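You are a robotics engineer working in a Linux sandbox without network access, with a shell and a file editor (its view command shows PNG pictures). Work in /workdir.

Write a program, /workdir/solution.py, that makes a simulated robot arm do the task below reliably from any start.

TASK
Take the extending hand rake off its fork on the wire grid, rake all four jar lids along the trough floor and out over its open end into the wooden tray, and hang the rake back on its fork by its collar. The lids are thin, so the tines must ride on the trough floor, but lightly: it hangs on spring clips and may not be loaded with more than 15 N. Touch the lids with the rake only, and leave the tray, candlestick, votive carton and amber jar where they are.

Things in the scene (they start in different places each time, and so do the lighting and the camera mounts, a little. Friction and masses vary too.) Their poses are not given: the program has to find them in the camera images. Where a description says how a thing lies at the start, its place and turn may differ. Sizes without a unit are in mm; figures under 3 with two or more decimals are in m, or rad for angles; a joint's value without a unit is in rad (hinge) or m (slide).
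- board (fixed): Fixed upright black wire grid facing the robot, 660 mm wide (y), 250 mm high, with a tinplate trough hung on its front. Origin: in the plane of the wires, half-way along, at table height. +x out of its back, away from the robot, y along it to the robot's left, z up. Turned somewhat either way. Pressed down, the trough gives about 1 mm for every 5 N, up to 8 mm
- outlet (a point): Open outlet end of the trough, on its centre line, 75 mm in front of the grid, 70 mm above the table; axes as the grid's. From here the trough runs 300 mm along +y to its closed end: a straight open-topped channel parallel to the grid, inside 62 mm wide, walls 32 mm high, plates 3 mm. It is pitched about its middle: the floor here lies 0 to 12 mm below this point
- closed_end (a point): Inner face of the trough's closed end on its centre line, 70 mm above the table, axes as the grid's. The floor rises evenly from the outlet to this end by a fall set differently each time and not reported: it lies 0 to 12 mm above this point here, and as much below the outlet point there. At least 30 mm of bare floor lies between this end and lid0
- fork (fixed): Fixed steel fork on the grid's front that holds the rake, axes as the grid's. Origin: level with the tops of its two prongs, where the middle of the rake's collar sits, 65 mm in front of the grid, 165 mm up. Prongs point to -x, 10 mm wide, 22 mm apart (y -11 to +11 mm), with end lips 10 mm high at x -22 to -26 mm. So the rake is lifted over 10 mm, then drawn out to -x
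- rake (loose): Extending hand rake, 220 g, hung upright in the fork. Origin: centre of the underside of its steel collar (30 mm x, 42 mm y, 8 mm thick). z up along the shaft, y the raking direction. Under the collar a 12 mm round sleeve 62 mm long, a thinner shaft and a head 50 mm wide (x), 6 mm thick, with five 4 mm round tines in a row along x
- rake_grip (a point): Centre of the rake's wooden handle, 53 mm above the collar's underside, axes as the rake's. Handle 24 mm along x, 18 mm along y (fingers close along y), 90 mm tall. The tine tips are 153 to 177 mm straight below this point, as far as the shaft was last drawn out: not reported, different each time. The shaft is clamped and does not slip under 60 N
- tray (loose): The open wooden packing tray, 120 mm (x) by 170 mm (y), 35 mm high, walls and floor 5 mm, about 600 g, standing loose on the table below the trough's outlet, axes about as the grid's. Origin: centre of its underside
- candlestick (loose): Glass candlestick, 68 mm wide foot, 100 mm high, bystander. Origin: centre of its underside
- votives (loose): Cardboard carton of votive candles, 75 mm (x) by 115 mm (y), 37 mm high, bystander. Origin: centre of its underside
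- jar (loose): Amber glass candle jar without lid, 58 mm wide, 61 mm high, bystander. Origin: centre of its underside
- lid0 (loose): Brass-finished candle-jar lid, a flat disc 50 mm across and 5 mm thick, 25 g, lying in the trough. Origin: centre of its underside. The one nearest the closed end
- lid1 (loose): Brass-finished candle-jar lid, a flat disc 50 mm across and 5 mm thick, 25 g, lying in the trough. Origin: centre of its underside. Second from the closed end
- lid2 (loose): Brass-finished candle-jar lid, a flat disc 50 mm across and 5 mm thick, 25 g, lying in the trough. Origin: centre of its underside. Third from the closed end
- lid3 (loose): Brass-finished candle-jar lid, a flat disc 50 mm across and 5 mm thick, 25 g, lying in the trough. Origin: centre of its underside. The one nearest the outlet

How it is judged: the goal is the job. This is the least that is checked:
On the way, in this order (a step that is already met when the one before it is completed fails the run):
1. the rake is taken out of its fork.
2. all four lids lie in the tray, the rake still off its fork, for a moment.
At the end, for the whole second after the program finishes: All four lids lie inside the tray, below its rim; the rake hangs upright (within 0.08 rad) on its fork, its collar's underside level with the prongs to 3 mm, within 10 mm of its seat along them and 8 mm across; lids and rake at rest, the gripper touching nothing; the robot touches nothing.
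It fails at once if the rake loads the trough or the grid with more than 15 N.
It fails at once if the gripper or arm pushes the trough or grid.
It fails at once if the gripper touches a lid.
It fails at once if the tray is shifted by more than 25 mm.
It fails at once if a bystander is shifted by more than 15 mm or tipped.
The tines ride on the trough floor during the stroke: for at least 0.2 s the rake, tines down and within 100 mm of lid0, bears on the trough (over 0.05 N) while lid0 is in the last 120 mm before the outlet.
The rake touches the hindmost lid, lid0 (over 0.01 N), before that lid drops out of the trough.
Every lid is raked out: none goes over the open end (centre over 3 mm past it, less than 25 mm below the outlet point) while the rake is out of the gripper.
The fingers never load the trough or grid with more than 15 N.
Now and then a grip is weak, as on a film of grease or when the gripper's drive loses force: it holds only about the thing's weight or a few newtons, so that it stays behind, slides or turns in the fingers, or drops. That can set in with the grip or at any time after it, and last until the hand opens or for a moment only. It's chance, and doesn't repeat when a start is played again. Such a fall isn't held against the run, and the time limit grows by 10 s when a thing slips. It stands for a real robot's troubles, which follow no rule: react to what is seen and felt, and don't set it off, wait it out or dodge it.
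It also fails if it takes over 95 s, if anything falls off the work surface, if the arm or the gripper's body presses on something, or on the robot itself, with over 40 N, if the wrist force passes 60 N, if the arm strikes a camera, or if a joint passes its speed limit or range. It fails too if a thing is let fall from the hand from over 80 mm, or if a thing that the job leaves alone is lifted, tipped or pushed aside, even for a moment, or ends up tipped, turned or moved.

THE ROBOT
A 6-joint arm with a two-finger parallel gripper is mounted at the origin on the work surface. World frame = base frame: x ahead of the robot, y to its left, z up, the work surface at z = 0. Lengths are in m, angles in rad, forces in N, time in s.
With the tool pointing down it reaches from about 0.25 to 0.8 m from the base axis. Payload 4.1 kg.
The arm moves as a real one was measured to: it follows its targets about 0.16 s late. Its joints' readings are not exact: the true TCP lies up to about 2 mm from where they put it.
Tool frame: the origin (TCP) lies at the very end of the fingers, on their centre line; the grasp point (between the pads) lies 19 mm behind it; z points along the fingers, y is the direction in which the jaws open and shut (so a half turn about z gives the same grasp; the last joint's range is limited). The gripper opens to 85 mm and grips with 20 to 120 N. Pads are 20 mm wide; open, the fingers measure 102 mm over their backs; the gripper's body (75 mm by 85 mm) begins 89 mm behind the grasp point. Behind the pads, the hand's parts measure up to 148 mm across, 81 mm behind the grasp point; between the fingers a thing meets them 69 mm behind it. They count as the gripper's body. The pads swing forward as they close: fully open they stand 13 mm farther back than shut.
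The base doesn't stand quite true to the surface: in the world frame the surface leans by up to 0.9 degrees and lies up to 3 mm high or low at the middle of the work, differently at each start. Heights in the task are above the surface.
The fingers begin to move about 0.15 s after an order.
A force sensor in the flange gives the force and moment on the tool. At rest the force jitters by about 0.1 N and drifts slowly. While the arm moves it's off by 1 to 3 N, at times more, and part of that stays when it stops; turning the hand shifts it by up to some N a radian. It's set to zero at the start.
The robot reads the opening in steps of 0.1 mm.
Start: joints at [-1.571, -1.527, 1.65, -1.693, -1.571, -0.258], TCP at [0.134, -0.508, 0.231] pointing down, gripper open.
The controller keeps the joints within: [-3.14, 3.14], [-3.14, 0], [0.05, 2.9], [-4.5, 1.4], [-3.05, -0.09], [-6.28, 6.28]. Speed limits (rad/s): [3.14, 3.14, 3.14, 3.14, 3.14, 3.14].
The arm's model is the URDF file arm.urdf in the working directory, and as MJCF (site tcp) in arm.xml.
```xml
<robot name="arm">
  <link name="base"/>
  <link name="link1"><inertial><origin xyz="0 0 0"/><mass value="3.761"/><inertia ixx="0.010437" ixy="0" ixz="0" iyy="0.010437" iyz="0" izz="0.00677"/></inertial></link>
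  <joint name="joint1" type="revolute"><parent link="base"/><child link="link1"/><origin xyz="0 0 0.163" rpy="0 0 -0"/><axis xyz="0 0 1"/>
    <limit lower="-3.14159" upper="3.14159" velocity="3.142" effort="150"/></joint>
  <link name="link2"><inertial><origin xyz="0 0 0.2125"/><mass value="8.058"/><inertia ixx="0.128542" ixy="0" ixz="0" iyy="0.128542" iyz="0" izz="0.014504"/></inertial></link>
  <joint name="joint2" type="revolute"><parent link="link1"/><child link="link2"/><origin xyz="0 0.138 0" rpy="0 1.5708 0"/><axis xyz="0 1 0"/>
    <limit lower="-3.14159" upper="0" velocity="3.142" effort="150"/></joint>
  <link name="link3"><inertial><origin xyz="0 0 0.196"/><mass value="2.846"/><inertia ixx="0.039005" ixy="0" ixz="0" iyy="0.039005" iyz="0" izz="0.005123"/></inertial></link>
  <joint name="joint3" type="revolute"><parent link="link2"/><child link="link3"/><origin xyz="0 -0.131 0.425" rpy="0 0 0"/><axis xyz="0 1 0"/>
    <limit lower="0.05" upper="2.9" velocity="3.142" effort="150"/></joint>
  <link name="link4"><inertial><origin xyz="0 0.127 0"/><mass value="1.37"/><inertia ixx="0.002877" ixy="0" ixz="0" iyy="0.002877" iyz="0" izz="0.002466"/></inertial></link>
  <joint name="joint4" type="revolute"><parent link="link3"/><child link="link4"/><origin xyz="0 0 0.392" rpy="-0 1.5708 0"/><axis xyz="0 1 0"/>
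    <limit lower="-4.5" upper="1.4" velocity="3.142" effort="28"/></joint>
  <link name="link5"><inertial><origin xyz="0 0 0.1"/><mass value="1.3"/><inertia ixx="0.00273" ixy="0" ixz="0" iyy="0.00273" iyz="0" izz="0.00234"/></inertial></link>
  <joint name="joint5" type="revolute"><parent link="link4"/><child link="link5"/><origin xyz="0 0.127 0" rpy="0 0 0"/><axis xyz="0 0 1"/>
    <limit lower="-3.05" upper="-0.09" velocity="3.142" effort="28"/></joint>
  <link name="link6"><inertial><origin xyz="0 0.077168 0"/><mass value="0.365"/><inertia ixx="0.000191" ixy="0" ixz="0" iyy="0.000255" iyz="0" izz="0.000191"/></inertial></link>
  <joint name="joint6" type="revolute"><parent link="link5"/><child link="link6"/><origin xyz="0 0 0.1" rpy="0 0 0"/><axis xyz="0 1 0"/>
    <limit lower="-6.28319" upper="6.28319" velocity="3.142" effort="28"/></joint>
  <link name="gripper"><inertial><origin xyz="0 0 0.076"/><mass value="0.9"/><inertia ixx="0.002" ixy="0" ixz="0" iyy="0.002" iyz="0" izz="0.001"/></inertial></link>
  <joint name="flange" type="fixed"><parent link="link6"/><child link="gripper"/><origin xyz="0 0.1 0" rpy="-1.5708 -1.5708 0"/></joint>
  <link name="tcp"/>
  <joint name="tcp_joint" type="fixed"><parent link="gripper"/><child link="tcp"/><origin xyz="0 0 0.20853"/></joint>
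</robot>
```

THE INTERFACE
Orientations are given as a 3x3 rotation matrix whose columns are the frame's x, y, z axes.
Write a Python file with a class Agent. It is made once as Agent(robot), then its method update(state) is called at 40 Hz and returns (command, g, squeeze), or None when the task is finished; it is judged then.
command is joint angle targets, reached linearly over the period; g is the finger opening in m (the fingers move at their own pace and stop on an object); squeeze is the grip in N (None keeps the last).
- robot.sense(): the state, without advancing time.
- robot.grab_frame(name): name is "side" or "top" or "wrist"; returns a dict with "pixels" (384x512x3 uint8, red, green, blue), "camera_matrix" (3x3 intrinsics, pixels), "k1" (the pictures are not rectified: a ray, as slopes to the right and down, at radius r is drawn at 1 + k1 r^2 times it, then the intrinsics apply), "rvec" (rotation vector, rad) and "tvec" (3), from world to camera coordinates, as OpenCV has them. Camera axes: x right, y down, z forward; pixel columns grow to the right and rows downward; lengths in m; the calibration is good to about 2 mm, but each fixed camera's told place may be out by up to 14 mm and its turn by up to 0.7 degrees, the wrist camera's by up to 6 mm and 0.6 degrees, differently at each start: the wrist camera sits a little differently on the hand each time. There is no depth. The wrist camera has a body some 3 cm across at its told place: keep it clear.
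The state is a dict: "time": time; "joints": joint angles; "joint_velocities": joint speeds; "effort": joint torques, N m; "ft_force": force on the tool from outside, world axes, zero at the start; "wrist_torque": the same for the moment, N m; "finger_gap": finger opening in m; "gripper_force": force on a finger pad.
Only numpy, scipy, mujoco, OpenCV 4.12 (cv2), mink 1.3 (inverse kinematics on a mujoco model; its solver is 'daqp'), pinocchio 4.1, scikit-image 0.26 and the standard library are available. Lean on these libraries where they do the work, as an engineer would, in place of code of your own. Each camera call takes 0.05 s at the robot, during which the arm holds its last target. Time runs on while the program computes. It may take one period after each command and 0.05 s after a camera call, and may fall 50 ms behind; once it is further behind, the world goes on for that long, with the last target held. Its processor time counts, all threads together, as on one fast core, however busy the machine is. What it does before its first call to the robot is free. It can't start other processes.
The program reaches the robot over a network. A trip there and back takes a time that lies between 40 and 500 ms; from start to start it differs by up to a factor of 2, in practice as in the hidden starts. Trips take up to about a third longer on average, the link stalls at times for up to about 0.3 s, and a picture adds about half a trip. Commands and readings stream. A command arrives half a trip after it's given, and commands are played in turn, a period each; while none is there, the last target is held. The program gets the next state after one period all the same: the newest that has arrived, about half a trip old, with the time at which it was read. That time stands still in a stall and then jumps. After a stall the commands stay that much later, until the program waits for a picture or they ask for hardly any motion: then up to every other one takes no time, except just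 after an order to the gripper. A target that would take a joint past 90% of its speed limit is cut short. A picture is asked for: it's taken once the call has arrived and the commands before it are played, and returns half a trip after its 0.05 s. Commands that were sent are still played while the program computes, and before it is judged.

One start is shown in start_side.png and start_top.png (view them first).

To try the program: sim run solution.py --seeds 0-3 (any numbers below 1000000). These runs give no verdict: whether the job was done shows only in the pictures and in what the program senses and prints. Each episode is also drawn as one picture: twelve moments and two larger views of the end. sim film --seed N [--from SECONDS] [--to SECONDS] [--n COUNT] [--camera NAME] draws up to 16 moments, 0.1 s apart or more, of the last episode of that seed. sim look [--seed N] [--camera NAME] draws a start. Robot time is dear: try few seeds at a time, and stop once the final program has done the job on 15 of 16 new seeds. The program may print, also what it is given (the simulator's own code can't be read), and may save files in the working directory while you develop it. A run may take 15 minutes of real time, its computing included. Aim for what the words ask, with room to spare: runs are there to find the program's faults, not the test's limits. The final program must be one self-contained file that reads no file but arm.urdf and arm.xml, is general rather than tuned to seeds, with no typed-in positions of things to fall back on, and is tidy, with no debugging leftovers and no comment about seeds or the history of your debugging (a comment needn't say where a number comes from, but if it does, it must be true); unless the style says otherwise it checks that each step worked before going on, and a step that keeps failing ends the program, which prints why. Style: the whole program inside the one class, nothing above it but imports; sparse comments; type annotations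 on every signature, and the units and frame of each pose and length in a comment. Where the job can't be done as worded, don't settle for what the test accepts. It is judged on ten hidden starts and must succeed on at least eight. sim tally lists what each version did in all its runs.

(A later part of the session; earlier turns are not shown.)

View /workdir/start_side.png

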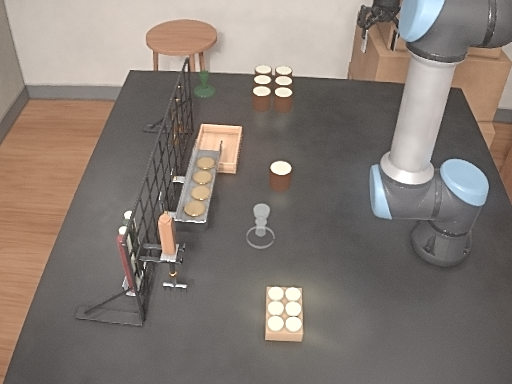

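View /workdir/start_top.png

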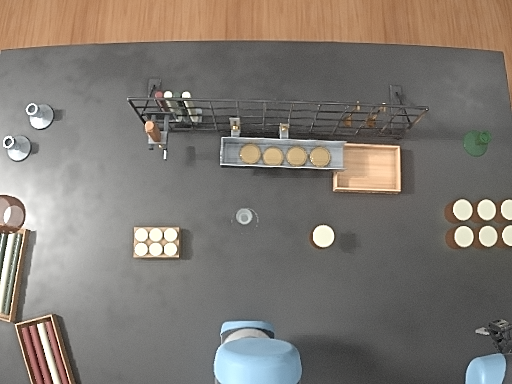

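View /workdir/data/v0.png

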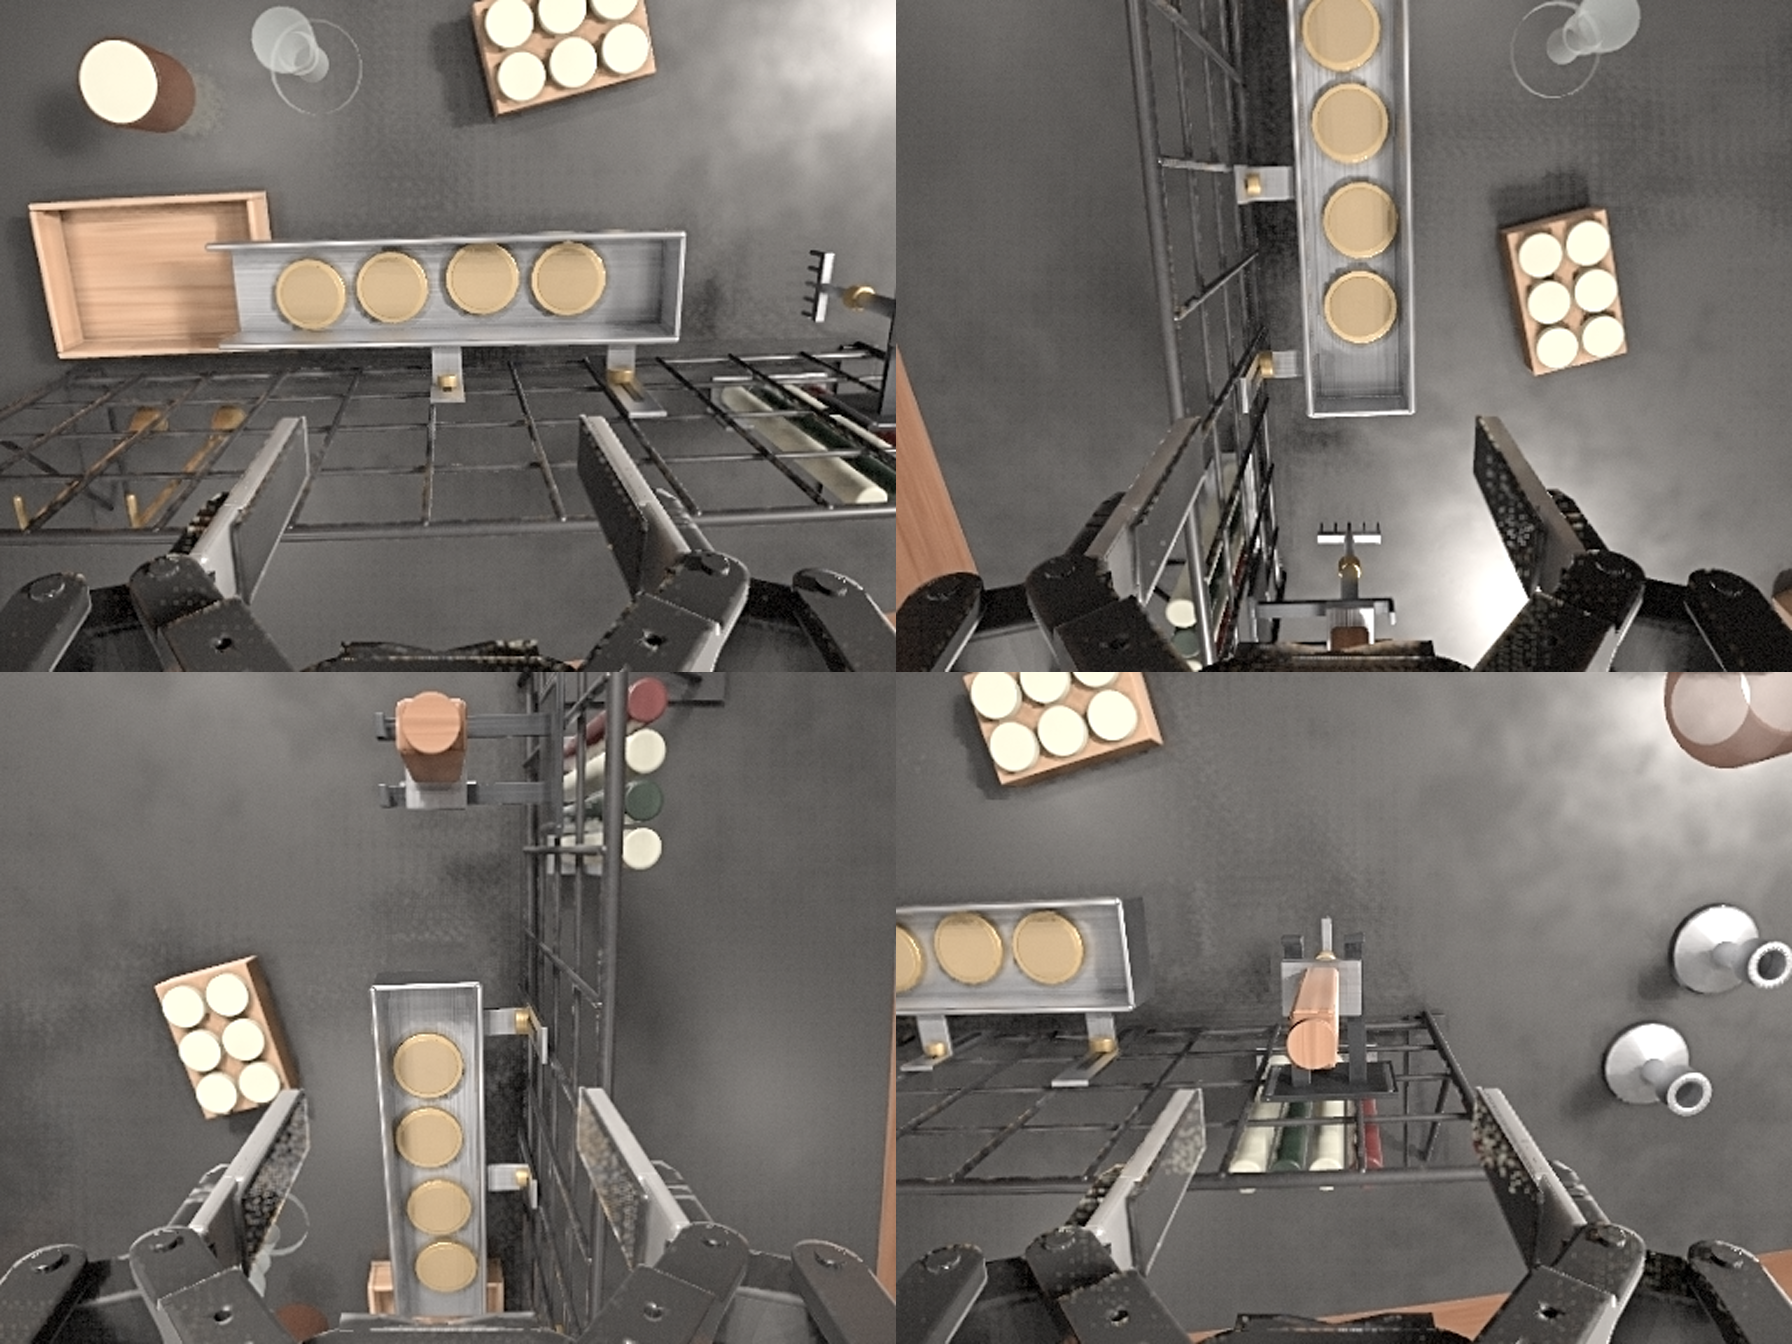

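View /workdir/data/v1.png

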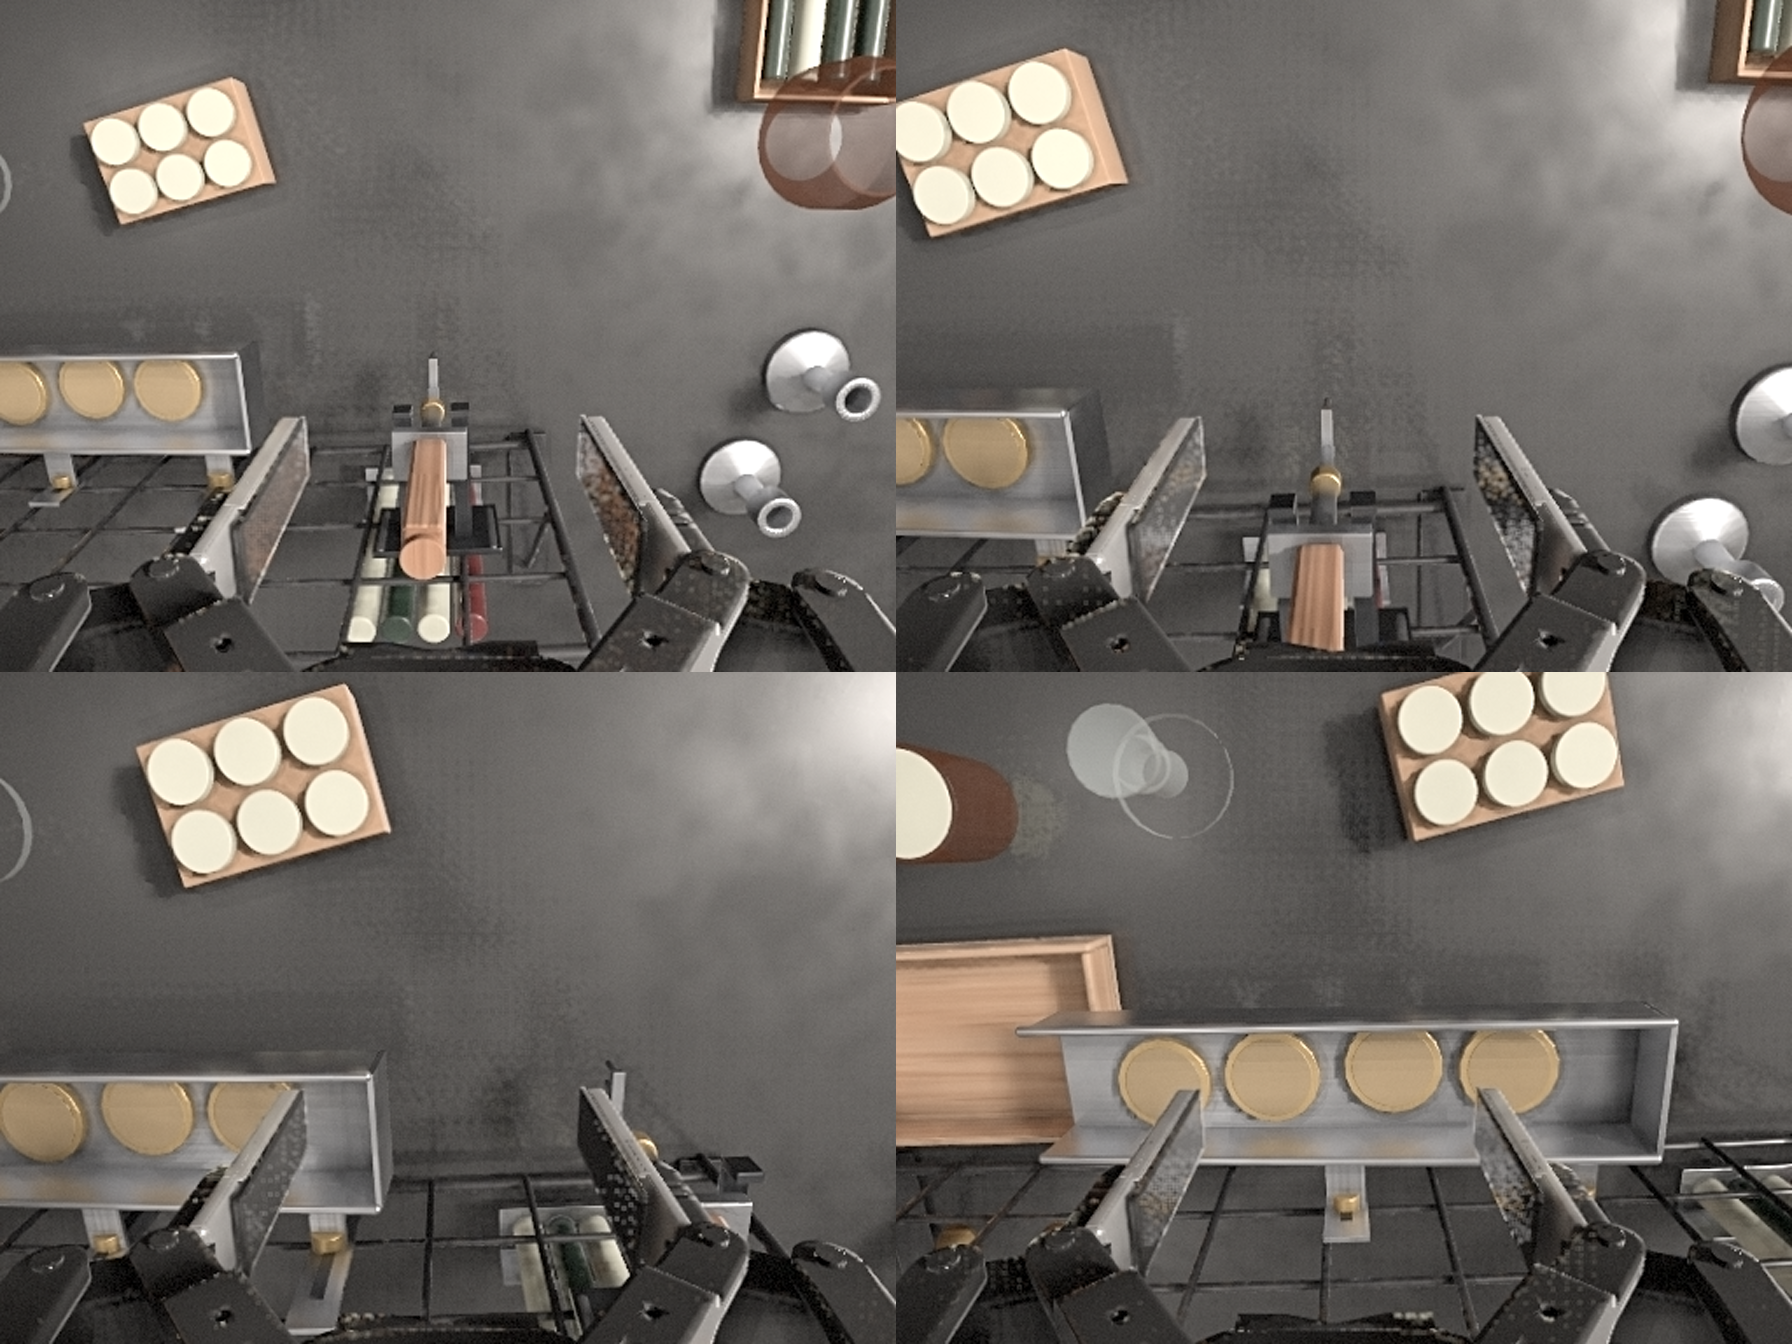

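```bash
cd /workdir; python3 - <<'E'
import pickle,cv2,numpy as np
np.set_printoptions(precision=5,suppress=True,linewidth=200)
rows=[]
for n in ['5530','6185','6110']:
    o=[f for f in pickle.load(open(f'data/p1_{n}.pk','rb')) if f['name']=='wrist']
    for f in o[:4]:
        Rc=cv2.Rodrigues(np.array(f['rvec']))[0]; C=np.eye(4); C[:3,:3]=Rc.T; C[:3,3]=-Rc.T@f['tvec']; M=np.linalg.inv(f['T'])@C; print(M[:3,3],M[:3,2])
    z=lambda f,x,y:cv2.resize(f['pixels'][y:y+110,x:x+110,::-1],None,fx=4,fy=4,interpolation=cv2.INTER_CUBIC)
    rows.append(np.hstack([z(o[0],100,110),z(o[0],300,110),z(o[3],195,130),z(o[4],200,200)]))
cv2.imwrite('data/v0.png',np.vstack(rows))
E
```

View /workdir/data/v0.png

```text
[ 0.07695  0.00474 -0.18723] [-0.25758 -0.00059  0.96626]
[ 0.07697  0.00478 -0.18725] [-0.25765 -0.00072  0.96624]
[ 0.07695  0.00473 -0.18725] [-0.25767 -0.00059  0.96623]
[ 0.07695  0.00476 -0.18725] [-0.25766 -0.00072  0.96624]
[ 0.07696  0.00473 -0.18726] [-0.25767 -0.00064  0.96623]
[ 0.07698  0.00475 -0.18725] [-0.25764 -0.00075  0.96624]
[ 0.07695  0.00472 -0.18724] [-0.25765 -0.00061  0.96624]
[ 0.07696  0.00474 -0.18725] [-0.25764 -0.00071  0.96624]
[ 0.07695  0.00473 -0.18726] [-0.25767 -0.00061  0.96623]
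[ 0.07697  0.00476 -0.18726] [-0.25764 -0.00077  0.96624]
[ 0.07695  0.00471 -0.18726] [-0.25768 -0.00056  0.96623]
[ 0.07696  0.00475 -0.18726] [-0.25763 -0.00072  0.96624]
```

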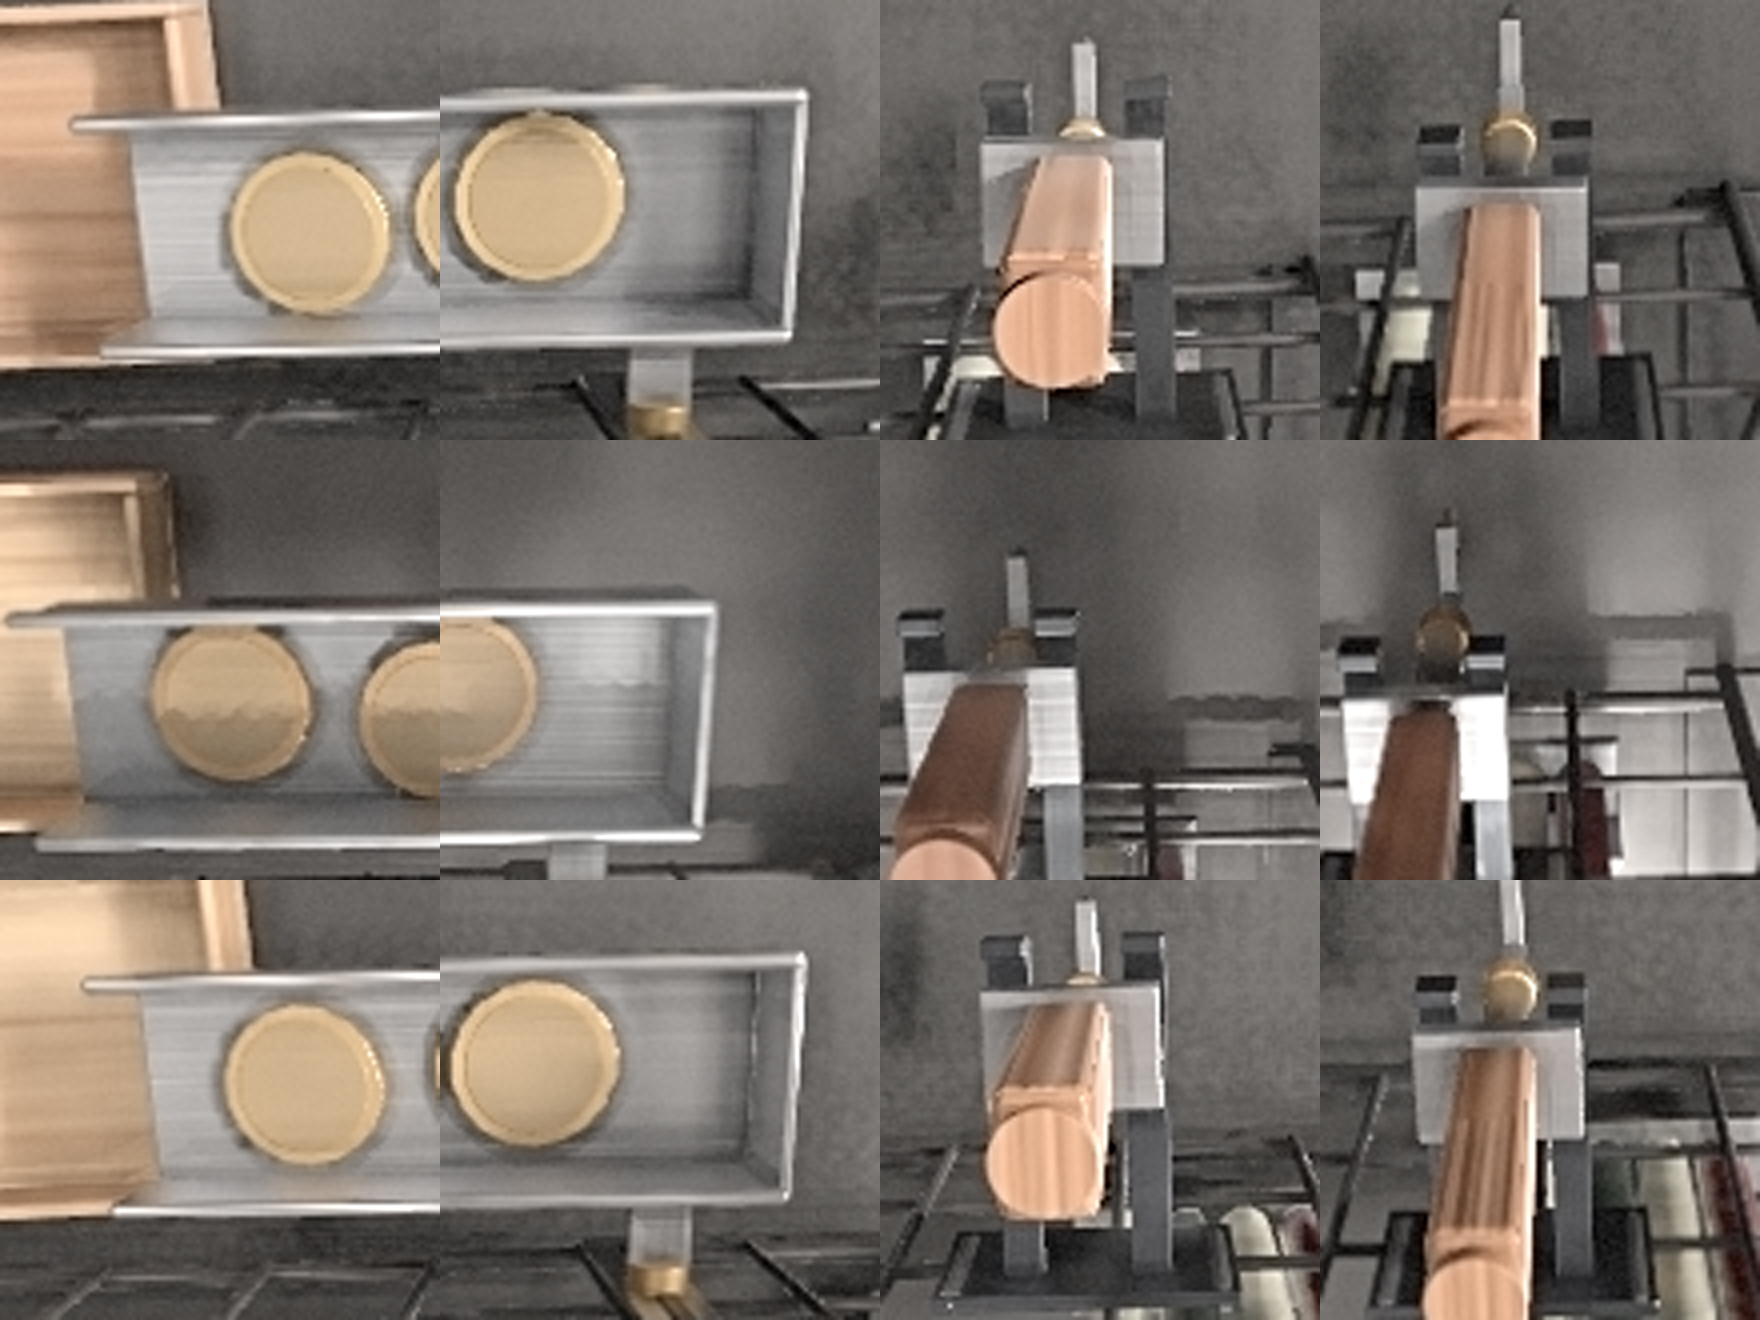

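```bash
cd /workdir; python3 - <<'E'
import pickle,cv2,numpy as np
rows=[]
for n in ['5530','6185','6110']:
    o=[f for f in pickle.load(open(f'data/p1_{n}.pk','rb')) if f['name']=='wrist']
    z=lambda f,x,y:cv2.resize(f['pixels'][y:y+110,x:x+110,::-1],None,fx=4,fy=4,interpolation=cv2.INTER_CUBIC)
    rows.append(np.hstack([z(o[0],402,120),z(o[1],205,260),z(o[2],195,0),z(o[5],195,210)]))
cv2.imwrite('data/v0.png',np.vstack(rows))
E
```

View /workdir/data/v0.png

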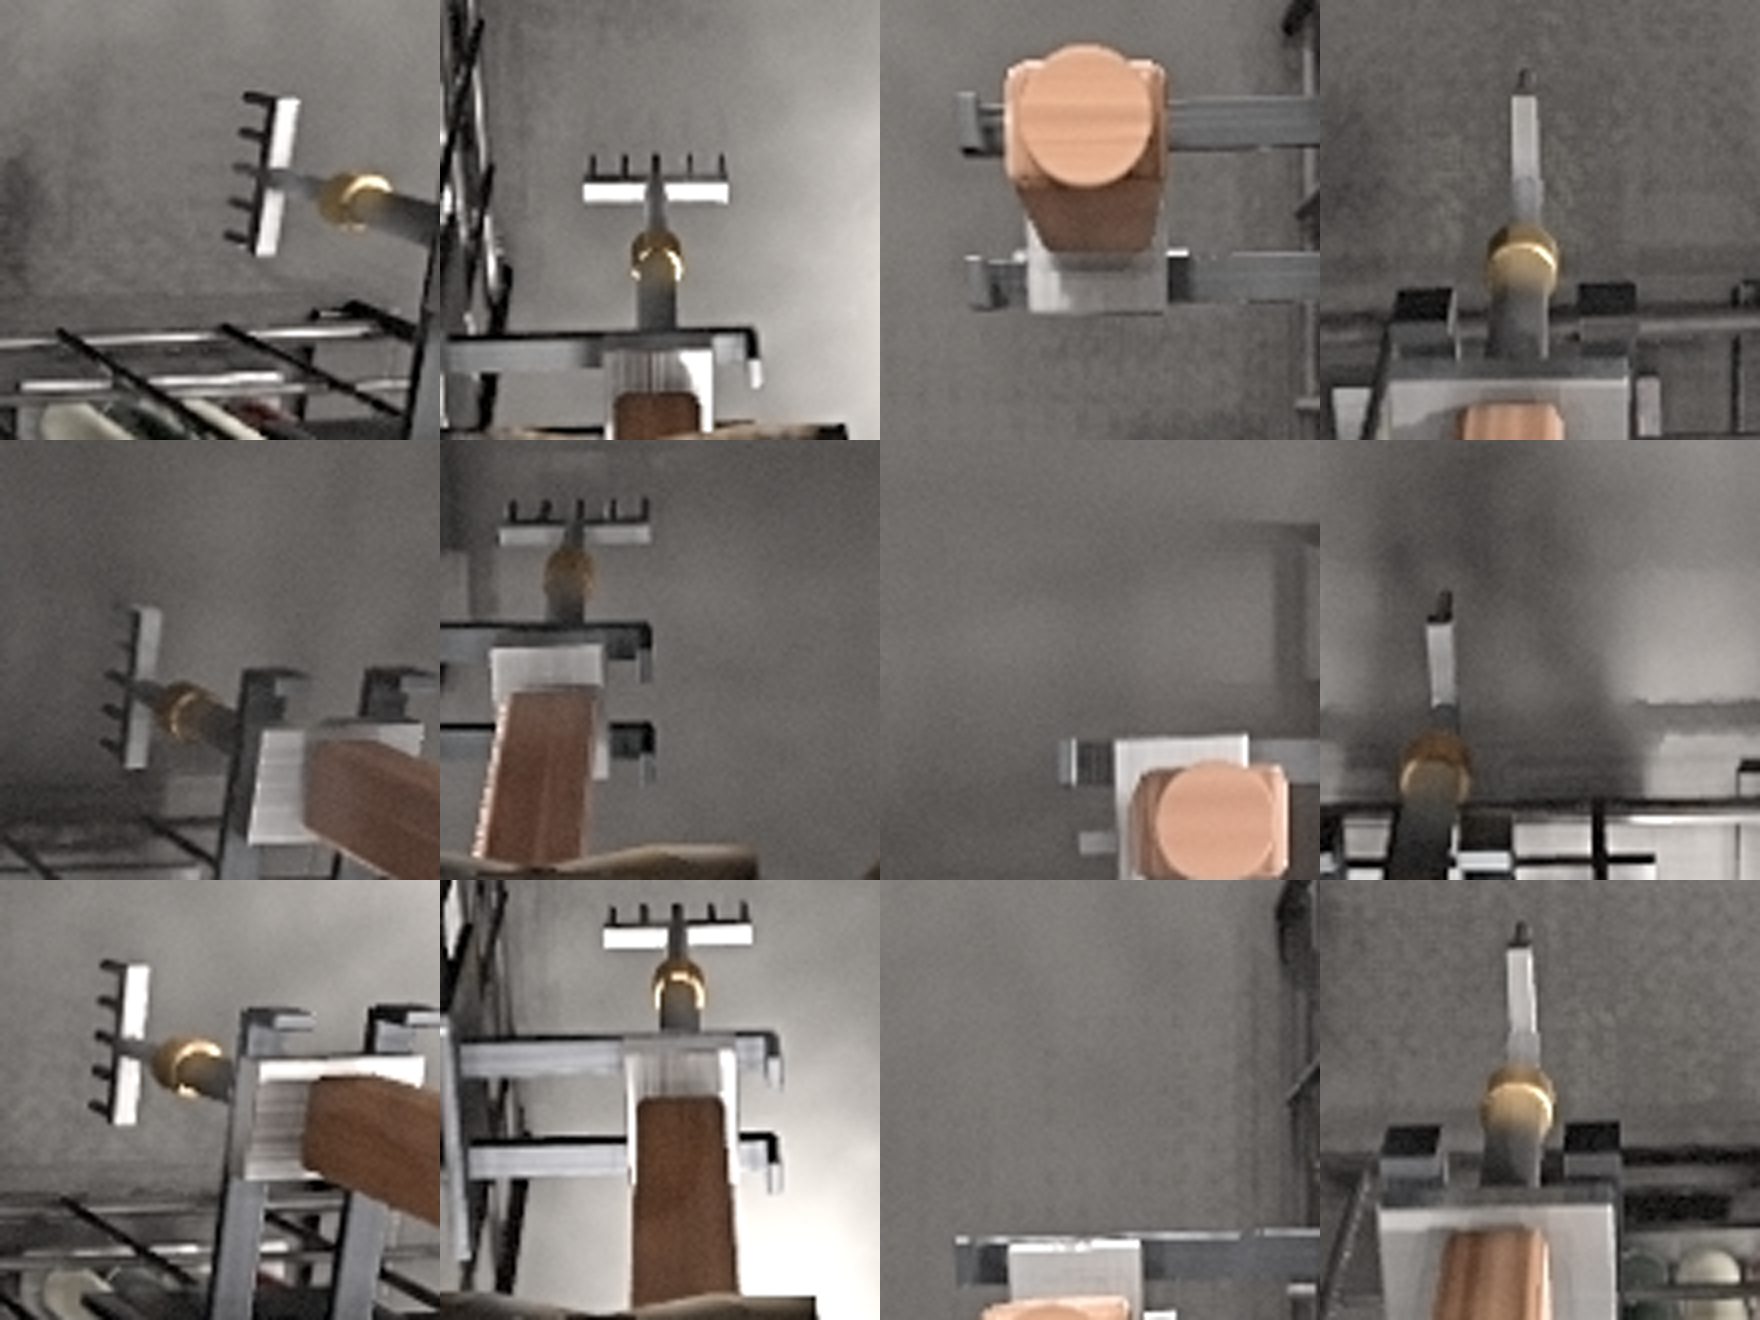

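```bash
cd /workdir; cat > dev/vis.py <<'E'
import itertools
from typing import Any, Callable, Generator

import cv2
import mink
import mujoco
import numpy as np
from scipy.ndimage import gaussian_filter, map_coordinates
from scipy.optimize import least_squares
from scipy.spatial.transform import Rotation
from skimage.feature import peak_local_max


class Agent:
    TROUGH, RAKE = 4, 5
    def __init__(self, robot):
        self.mount = np.eye(4)

    @staticmethod
    def _pose(x: float = 0.0, y: float = 0.0, z: float = 0.0,
              yaw: float = 0.0, about_x: float = 0.0, about_y: float = 0.0) -> np.ndarray:
        pose = np.eye(4)
        pose[:3, :3] = Rotation.from_euler("ZXY", [yaw, about_x, about_y]).as_matrix()
        pose[:3, 3] = x, y, z
        return pose

    @staticmethod
    def _apply(pose: np.ndarray, points: Any) -> np.ndarray:
        return np.asarray(points) @ pose[:3, :3].T + pose[:3, 3]

    @staticmethod
    def _box(x: float, y: float, low: float, high: float) -> np.ndarray:
        return np.array(list(itertools.product((-x, x), (-y, y), (low, high))))

    @staticmethod
    def _cylinder(radius: float, low: float, high: float) -> np.ndarray:
        turn = np.linspace(0, 2 * np.pi, 32, endpoint=False)
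        return np.array([(radius * np.cos(a), radius * np.sin(a), z) for z in (low, high) for a in turn])

    def _view(self, frame, name):
        told = np.eye(4)
        told[:3, :3] = Rotation.from_rotvec(np.ravel(frame["rvec"])).as_matrix()
        told[:3, 3] = np.ravel(frame["tvec"])
        red, green, blue = np.moveaxis(frame["pixels"].astype(np.float32), -1, 0)
        grey = (red + green + blue) / 3
        return {"told": told, "wrist": name == "wrist", "k1": frame["k1"], "matrix": np.array(frame["camera_matrix"]),
                "pixels": frame["pixels"], "grey": np.log(grey + 20), "blue": np.log(blue + 20),
                "brass": np.clip((green - blue) / (grey + 20), -0.05, 0.25),
                "wood": np.clip((red - blue) / (grey + 20), -0.05, 0.4)}

    def _camera(self, view):
        return self.mount @ view["told"] if view["wrist"] else view["told"]

    @staticmethod
    def _lens(view, points):
        slope = points[..., :2] / np.maximum(points[..., 2:], 1e-3)
        slope = slope * (1 + view["k1"] * np.minimum((slope ** 2).sum(-1, keepdims=True), 1.2))
        return slope * np.diag(view["matrix"])[:2] + view["matrix"][:2, 2]

    def _project(self, view, points):
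        return self._lens(view, self._apply(self._camera(view), points))

    @staticmethod
    def _read(image, pixels):
        return map_coordinates(image, [pixels[..., 1], pixels[..., 0]], order=1, mode="nearest")

    def _sample(self, view, channel, points):
        return self._read(view[channel], self._project(view, points))

    @staticmethod
    def _grid(xs, ys, z):
        return np.stack(np.broadcast_arrays(xs[:, None], ys[None, :], z), -1)

    def _find_lids(self, view):
        step = 0.002
        points = self._grid(np.arange(0.25, 0.85, step), np.arange(-0.5, 0.5, step), 0.075)
        radius = np.hypot(*np.mgrid[-16:17, -16:17]) * step
        disc, ring = radius < 0.022, (radius > 0.026) & (radius < 0.031)
        score = cv2.filter2D(self._sample(view, "brass", points), -1, disc / disc.sum() - ring / ring.sum())
        peaks = peak_local_max(score, min_distance=12, num_peaks=14, threshold_abs=0.04)
        peaks = peaks[np.argsort(-peaks[:, 1])]
        best, found = 0.0, None
        for row in itertools.combinations(peaks, 4):
            index = tuple(np.transpose(row))
            x, y, _ = points[index].T
            if np.diff(y).max() > -0.043 or np.diff(y).min() < -0.08:
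                continue
            line = np.polyfit(y, x, 1)
            straight = abs(line[0]) < 0.45 and np.abs(np.polyval(line, y) - x).max() < 0.012
            if straight and score[index].sum() > best:
                best, found = score[index].sum(), (points[index], -np.arctan(line[0]))
        return found

    def _find_handle(self, view, board, xs, ys):
        score = sum(self._sample(view, "wood", self._apply(board, self._grid(xs, ys, z))) for z in (0.19, 0.21, 0.23, 0.25))
        score = gaussian_filter(score, 3)
        i, j = np.unravel_index(score.argmax(), score.shape)
        return self._apply(board, [xs[i], ys[j], 0.165]), score[i,j]/4

    def _outline(self, view, pose, corners):
        """Points (body frame) along a convex part's silhouette, their pixels and outward normals."""
        pixels = self._project(view, self._apply(pose, corners))
        hull = cv2.convexHull(pixels.astype(np.float32), returnPoints=False).ravel()
        points, normals = [], []
        for a, b in zip(hull, np.roll(hull, -1)):
            edge = pixels[b] - pixels[a]
            length = np.linalg.norm(edge) + 1e-9
            count = int(np.clip(length / 4, 1, 60))
            points.append(corners[a] + np.outer((np.arange(count) + 0.5) / count, corners[b] - corners[a]))
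            normals.append(np.tile([edge[1] / length, -edge[0] / length], (count, 1)))
            if len(corners) == 2:
                break
        return np.vstack(points), np.vstack(normals), pixels[hull]

    def _match(self, view, poses, parts, reach, hidden):
        """Nearest part first."""
        hidden = hidden.copy()
        offsets = np.arange(-reach - 2, reach + 2.25, 0.5)
        rows = []
        for body, corners, cue in parts:
            points, normals, hull = self._outline(view, poses[body], corners)
            pixels = self._project(view, self._apply(poses[body], points))
            if cue:
                channel, kernel = {"brass": ("brass", [1, 1, 0, -1, -1]), "wood": ("wood", [1, 1, 0, -1, -1]), "edge": ("grey", [1, 1, 0, -1, -1]),
                                   "rim": ("blue", [-1, -1, 0, 1, 2, 1, 0, -1, -1])}[cue]
                profile = self._read(view[channel], pixels[:, None] + offsets[:, None] * normals[:, None])
                response = cv2.filter2D(profile, -1, np.array([kernel], float))[:, 3:-3]
                if cue == "edge": response = np.abs(response)
                k = response[:, 1:-1].argmax(1) + 1
                before, peak, after = (response[np.arange(len(k)), k + i] for i in (-1, 0, 1))
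                shift = offsets[k + 3] + 0.25 * (before - after) / np.minimum(before - 2 * peak + after, -1e-6)
                keep = (peak > {"brass": .1, "wood": .15, "edge": .2, "rim": .2}[cue]) & (peak >= np.maximum(before, after)) & (self._read(hidden, pixels) == 0)
                rows.append(np.c_[np.full(len(k), body), points, pixels + shift[:, None] * normals, normals][keep])
            if len(corners) > 2:
                cv2.fillConvexPoly(hidden, np.clip(hull, -2000, 2000).round().astype(np.int32), 1)
        return np.vstack(rows)

    def _fit(self, views, model, guess, prior, spread, parts, reaches, hidden):
        told = np.array([view["told"] for view in views])
        for reach in reaches:
            self.mount, poses = model(guess)
            found = [self._match(view, poses, parts, reach, hidden) for view in views]
            which = np.repeat(np.arange(len(views)), [len(rows) for rows in found])
            rows = np.vstack(found)
            body = rows[:, 0].astype(int)
            points = np.c_[rows[:, 1:4], np.ones(len(rows))]
            def misses(values):
                mount, poses = model(values)
                chain = (mount @ told)[:, None] @ poses[None]
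                pixels = self._lens(views[0], np.einsum("nij,nj->ni", chain[which, body, :3], points))
                return ((pixels - rows[:, 4:6]) * rows[:, 6:]).sum(1)
            def cost(values):
                miss = misses(values) / (0.15 * reach)
                return np.r_[0.5 * np.sign(miss) * np.sqrt(np.log1p(miss ** 2)), (values - prior) / spread]
            guess = least_squares(cost, guess, x_scale=spread, max_nfev=5).x
        self.mount, poses = model(guess)
        self.dbg=(found,misses(guess),which,body)
        return guess, np.bincount(body[np.abs(misses(guess)) < 1.0], minlength=len(poses))

    def _finger_mask(self):
        hidden = np.ones((384, 512), np.float32)
        hidden[4:228, 4:-4] = 0
        hidden[228:350, 190:320] = 0
        return hidden

    def _survey(self, views, handle_from_lids):
        self.mount = np.eye(4)
        lids, yaw = self._find_lids(views[0])
        centre = lids.mean(0)
        def model(v):
            trough = self._pose(*v[6:12])
            slid = np.tile(np.eye(4), (4, 1, 1)); slid[:, :2, 3] = v[12:20].reshape(4, 2)
            return self._pose(*v[:6]), np.array([*(trough @ slid), trough, self._pose(*v[20:26])])
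        local = self._apply(np.linalg.inv(self._pose(*centre, yaw)), lids)[:, :2]
        prior = np.r_[np.zeros(6), centre[:2], 0.07, yaw, 0.04, 0, local.ravel(), centre[:2] + handle_from_lids[:2], 0.165, yaw, 0, 0]
        spread = np.r_[[0.003] * 3, [0.005] * 3, 0.02, 0.02, 0.003, 0.05, 0.04, 0.008, [0.02] * 8, 0.02, 0.02, 0.005, 0.05, 0.01, 0.01]
        hidden = self._finger_mask()
        discs = [(i, self._cylinder(0.025, 0.002, 0.005), "brass") for i in range(4)]
        v, _ = self._fit(views, model, prior, prior, spread, discs, (12, 6, 3), hidden)
        # trough
        trough = self._pose(*v[6:12]); 
        lids = self._apply(trough, np.c_[v[12:20].reshape(4, 2), np.zeros(4)])
        xs, ys = np.arange(-0.06, 0.0601, 0.001), np.arange(-0.2, 0.2001, 0.001)
        best = -np.inf
        plan = 0
        for view in views:
            pixels = self._project(view, self._apply(trough, self._grid(xs, ys, 0.032)))
            light = self._read(view["blue"], pixels)
            plan = plan + np.clip(light - gaussian_filter(light, 2.5), -.1, 0.2) * (self._read(hidden, pixels) == 0)
        for turn in np.arange(-0.09, 0.0901, 0.01):
            outline = self._apply(self._pose(yaw=turn), [(-.0325, -.15, 0), (-.0325, .1515, 0), (.0325, .1515, 0), (.0325, -.15, 0)])
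            stencil = np.zeros((97, 321), np.float32)
            cv2.polylines(stencil, [(outline[:, 1::-1] * 1000 + (160, 48)).round().astype(np.int32)], False, 1)
            _, score, _, (j, i) = cv2.minMaxLoc(cv2.matchTemplate(plan.astype(np.float32), stencil, cv2.TM_CCORR))
            if score > best:
                best, shift = score, (xs[i + 48], ys[j + 160], 0, turn)
        trough = trough @ self._pose(*shift)
        v[6:9], v[9:12] = trough[:3, 3], Rotation.from_matrix(trough[:3, :3]).as_euler("ZXY")
        v[12:20] = self._apply(np.linalg.inv(trough), lids)[:, :2].ravel()
        board = self._pose(v[6], v[7], v[8] - 0.07, v[9])
        xs, ys = np.array([0.01]), np.arange(0.17, 0.36, 0.002)
        v[20:23], sc = self._find_handle(views[-1], board, xs, ys)
        v[23] = v[9]
        prior[6:8], prior[9], prior[12:] = v[6:8], v[9], v[12:]
        T, K = self.TROUGH, self.RAKE
        rims = [(T, np.array([(-.0325, -.145, .032), (-.0325, .145, .032)]), "rim"), (T, np.array([(.0325, -.145, .032), (.0325, .145, .032)]), "rim"),
                (T, np.array([(-.03, .1515, .032), (.03, .1515, .032)]), "rim")]
        walls = [(T, self._box(.002, .15, 0, .033) + (x, 0, 0), "") for x in (-.0325, .0325)]
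        rake = [(K, np.vstack([self._box(.012, .008, .008, .097), self._box(.011, .009, .008, .097), self._cylinder(.009, .098, CAP)]), "wood"),
                (K, self._box(.015, .021, .0079, .008), "edge"), (K, self._box(.015, .021, 0, .008), ""), (K, self._cylinder(.006, -.056, 0), ""),
                (K, self._cylinder(CR, C0, C1), "brass")]
        self.parts=rake+rims+walls+discs
        v, n = self._fit(views, model, v, prior, spread, rake + rims + walls + discs, (7, 4, 2.5, 2.5), hidden)
        self.model=model
        return v, n, best, shift, sc
CAP=.106; CR=.008; C0=-.066; C1=-.056
E
cat > dev/tv.py <<'E'
import sys,pickle,time; sys.path.insert(0,'dev')
from vis import *
np.set_printoptions(precision=1,suppress=True,linewidth=220)
rows=[]
for n in ['5530','6185','6110']:
    o=[f for f in pickle.load(open(f'data/p1_{n}.pk','rb')) if f['name']=='wrist']
    for sel in ([0,1,3],[0,2,4,3],[0,1,2,4,5,3]):
        a=Agent(None); vs=[a._view(o[i],'wrist') for i in sel]; t=time.process_time()
        v,c,*r=a._survey(vs,np.array([0,.25])); print(round(time.process_time()-t,2),v[:12]*1000,v[20:]*1000,c, np.median(np.abs(a.dbg[1])).round(2))
    _,poses=a.model(v); ims=[]
    print('  rake in trough',a._apply(np.linalg.inv(a._pose(*v[6:10])),v[20:23])*1000, v[12:20]*1000,r)
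    for k,vw in enumerate(vs):
        im=cv2.resize(vw['pixels'][...,::-1],None,fx=4,fy=4,interpolation=cv2.INTER_CUBIC)
        for b,cn,cue in a.parts:
            if cue:
                p,_,_=a._outline(vw,poses[b],cn)
                for u in a._project(vw,a._apply(poses[b],p)): cv2.circle(im,tuple(np.clip((u+.5)*4-.5,-99,9999).astype(int).tolist()),1,(0,255,0),-1)
        def crop(P,w):
            u=np.clip(a._project(vw,P)*4,220,[2048-220,1536-220]).astype(int); return im[u[1]-220:u[1]+220,u[0]-220:u[0]+220]
        if k==0: ims.append(crop(a._apply(poses[4],[0,.12,0]),0))
        if k in(1,3,5): ims.append(crop(a._apply(poses[5],[0,0,.02]),0))
    rows.append(np.hstack(ims))
cv2.imwrite('data/v0.png',np.vstack(rows))
E
OMP_NUM_THREADS=1 python3 dev/tv.py
```

View /workdir/data/v0.png

```text
0.34 [  -2.7    3.6   -4.7  -24.4   -2.     5.8  542.1   54.8   77.9 -126.5    7.5   -7.8] [ 588.8  326.5  163.2 -145.7   -2.6    9.8] [ 53  35  66  51 237  79] 0.42
0.35 [  -0.4    4.8   -4.2  -21.6    0.8    3.3  542.4   53.5   77.  -128.9   14.5   -9.1] [ 588.2  324.9  164.3 -164.7   -2.7    4. ] [ 69  70  45  35 246 180] 0.48
0.43 [   0.5    4.6   -3.3  -23.1    0.3   -0.5  542.7   55.    75.9 -124.3   33.2  -13.7] [ 588.   325.5  165.6 -151.5    2.7    3.8] [ 84  79  60  53 304 239] 0.6
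  rake in trough [ 11.4 274.1  89.7] [ -2.5  86.4  -3.8  28.7   0.2 -33.1   4.2 -89.7] [290.1341247558594, (np.float64(5.551115123125783e-17), np.float64(0.003000000000000169), 0, np.float64(-0.05000000000000002)), np.float32(0.32954818)]
0.3 [ -6.3   3.   -1.7 -23.5   0.1   5.2 628.7 -71.   74.5  92.3 -24.7 -13. ] [615.7 181.9 160.8 106.9  -2.3  14.1] [ 45  42  54  39 274 116] 0.45
0.35 [ -4.8   3.9  -0.8 -20.6   2.9   3.1 629.6 -71.5  73.2  95.8 -14.5 -16.6] [615.3 181.  162.3 102.7  -3.1  13.3] [ 52  64  48  31 236 191] 0.63
0.44 [ -4.4   4.3  -0.8 -21.6   3.9   1.7 629.6 -70.8  73.4  97.   -8.6 -19.3] [615.2 181.2 162.5 102.7  -4.5  11. ] [ 67  71  67  43 302 265] 0.63
  rake in trough [ 10.1 252.2  89.1] [ -4.2  84.2  -3.   27.2   2.3 -30.2  -3.1 -92.6] [342.34490966796875, (np.float64(0.0010000000000000564), np.float64(0.00400000000000017), 0, np.float64(-0.05000000000000002)), np.float32(0.35094896)]
0.31 [  -0.1    4.3   -2.3  -15.6    0.4    4.8  595.3  -76.3   74.5 -105.9   23.1   -9.3] [629.2 146.  163.2 -90.6  -1.4   2. ] [ 49  42  46  52 268 128] 0.56
0.35 [  -1.5    5.7   -0.7  -12.9    3.1   10.8  594.8  -76.3   73.2 -105.6    2.9  -11.6] [628.5 145.4 163.2 -88.2  -0.5  -2.8] [ 64  65  75  43 248 193] 0.61
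0.45 [  0.4   5.4   0.6 -13.3   2.7   5.1 595.2 -75.   71.6 -99.5  28.5 -12.2] [628.2 145.8 165.1 -86.1   1.7  -4.4] [ 69  72  87  51 319 297] 0.67
  rake in trough [ 10.9 223.   93.5] [ -0.6  84.6   1.2  29.8  -1.5 -28.7   1.9 -94.4] [360.57269287109375, (np.float64(5.551115123125783e-17), np.float64(0.003000000000000169), 0, np.float64(-0.010000000000000037)), np.float32(0.35242832)]
```

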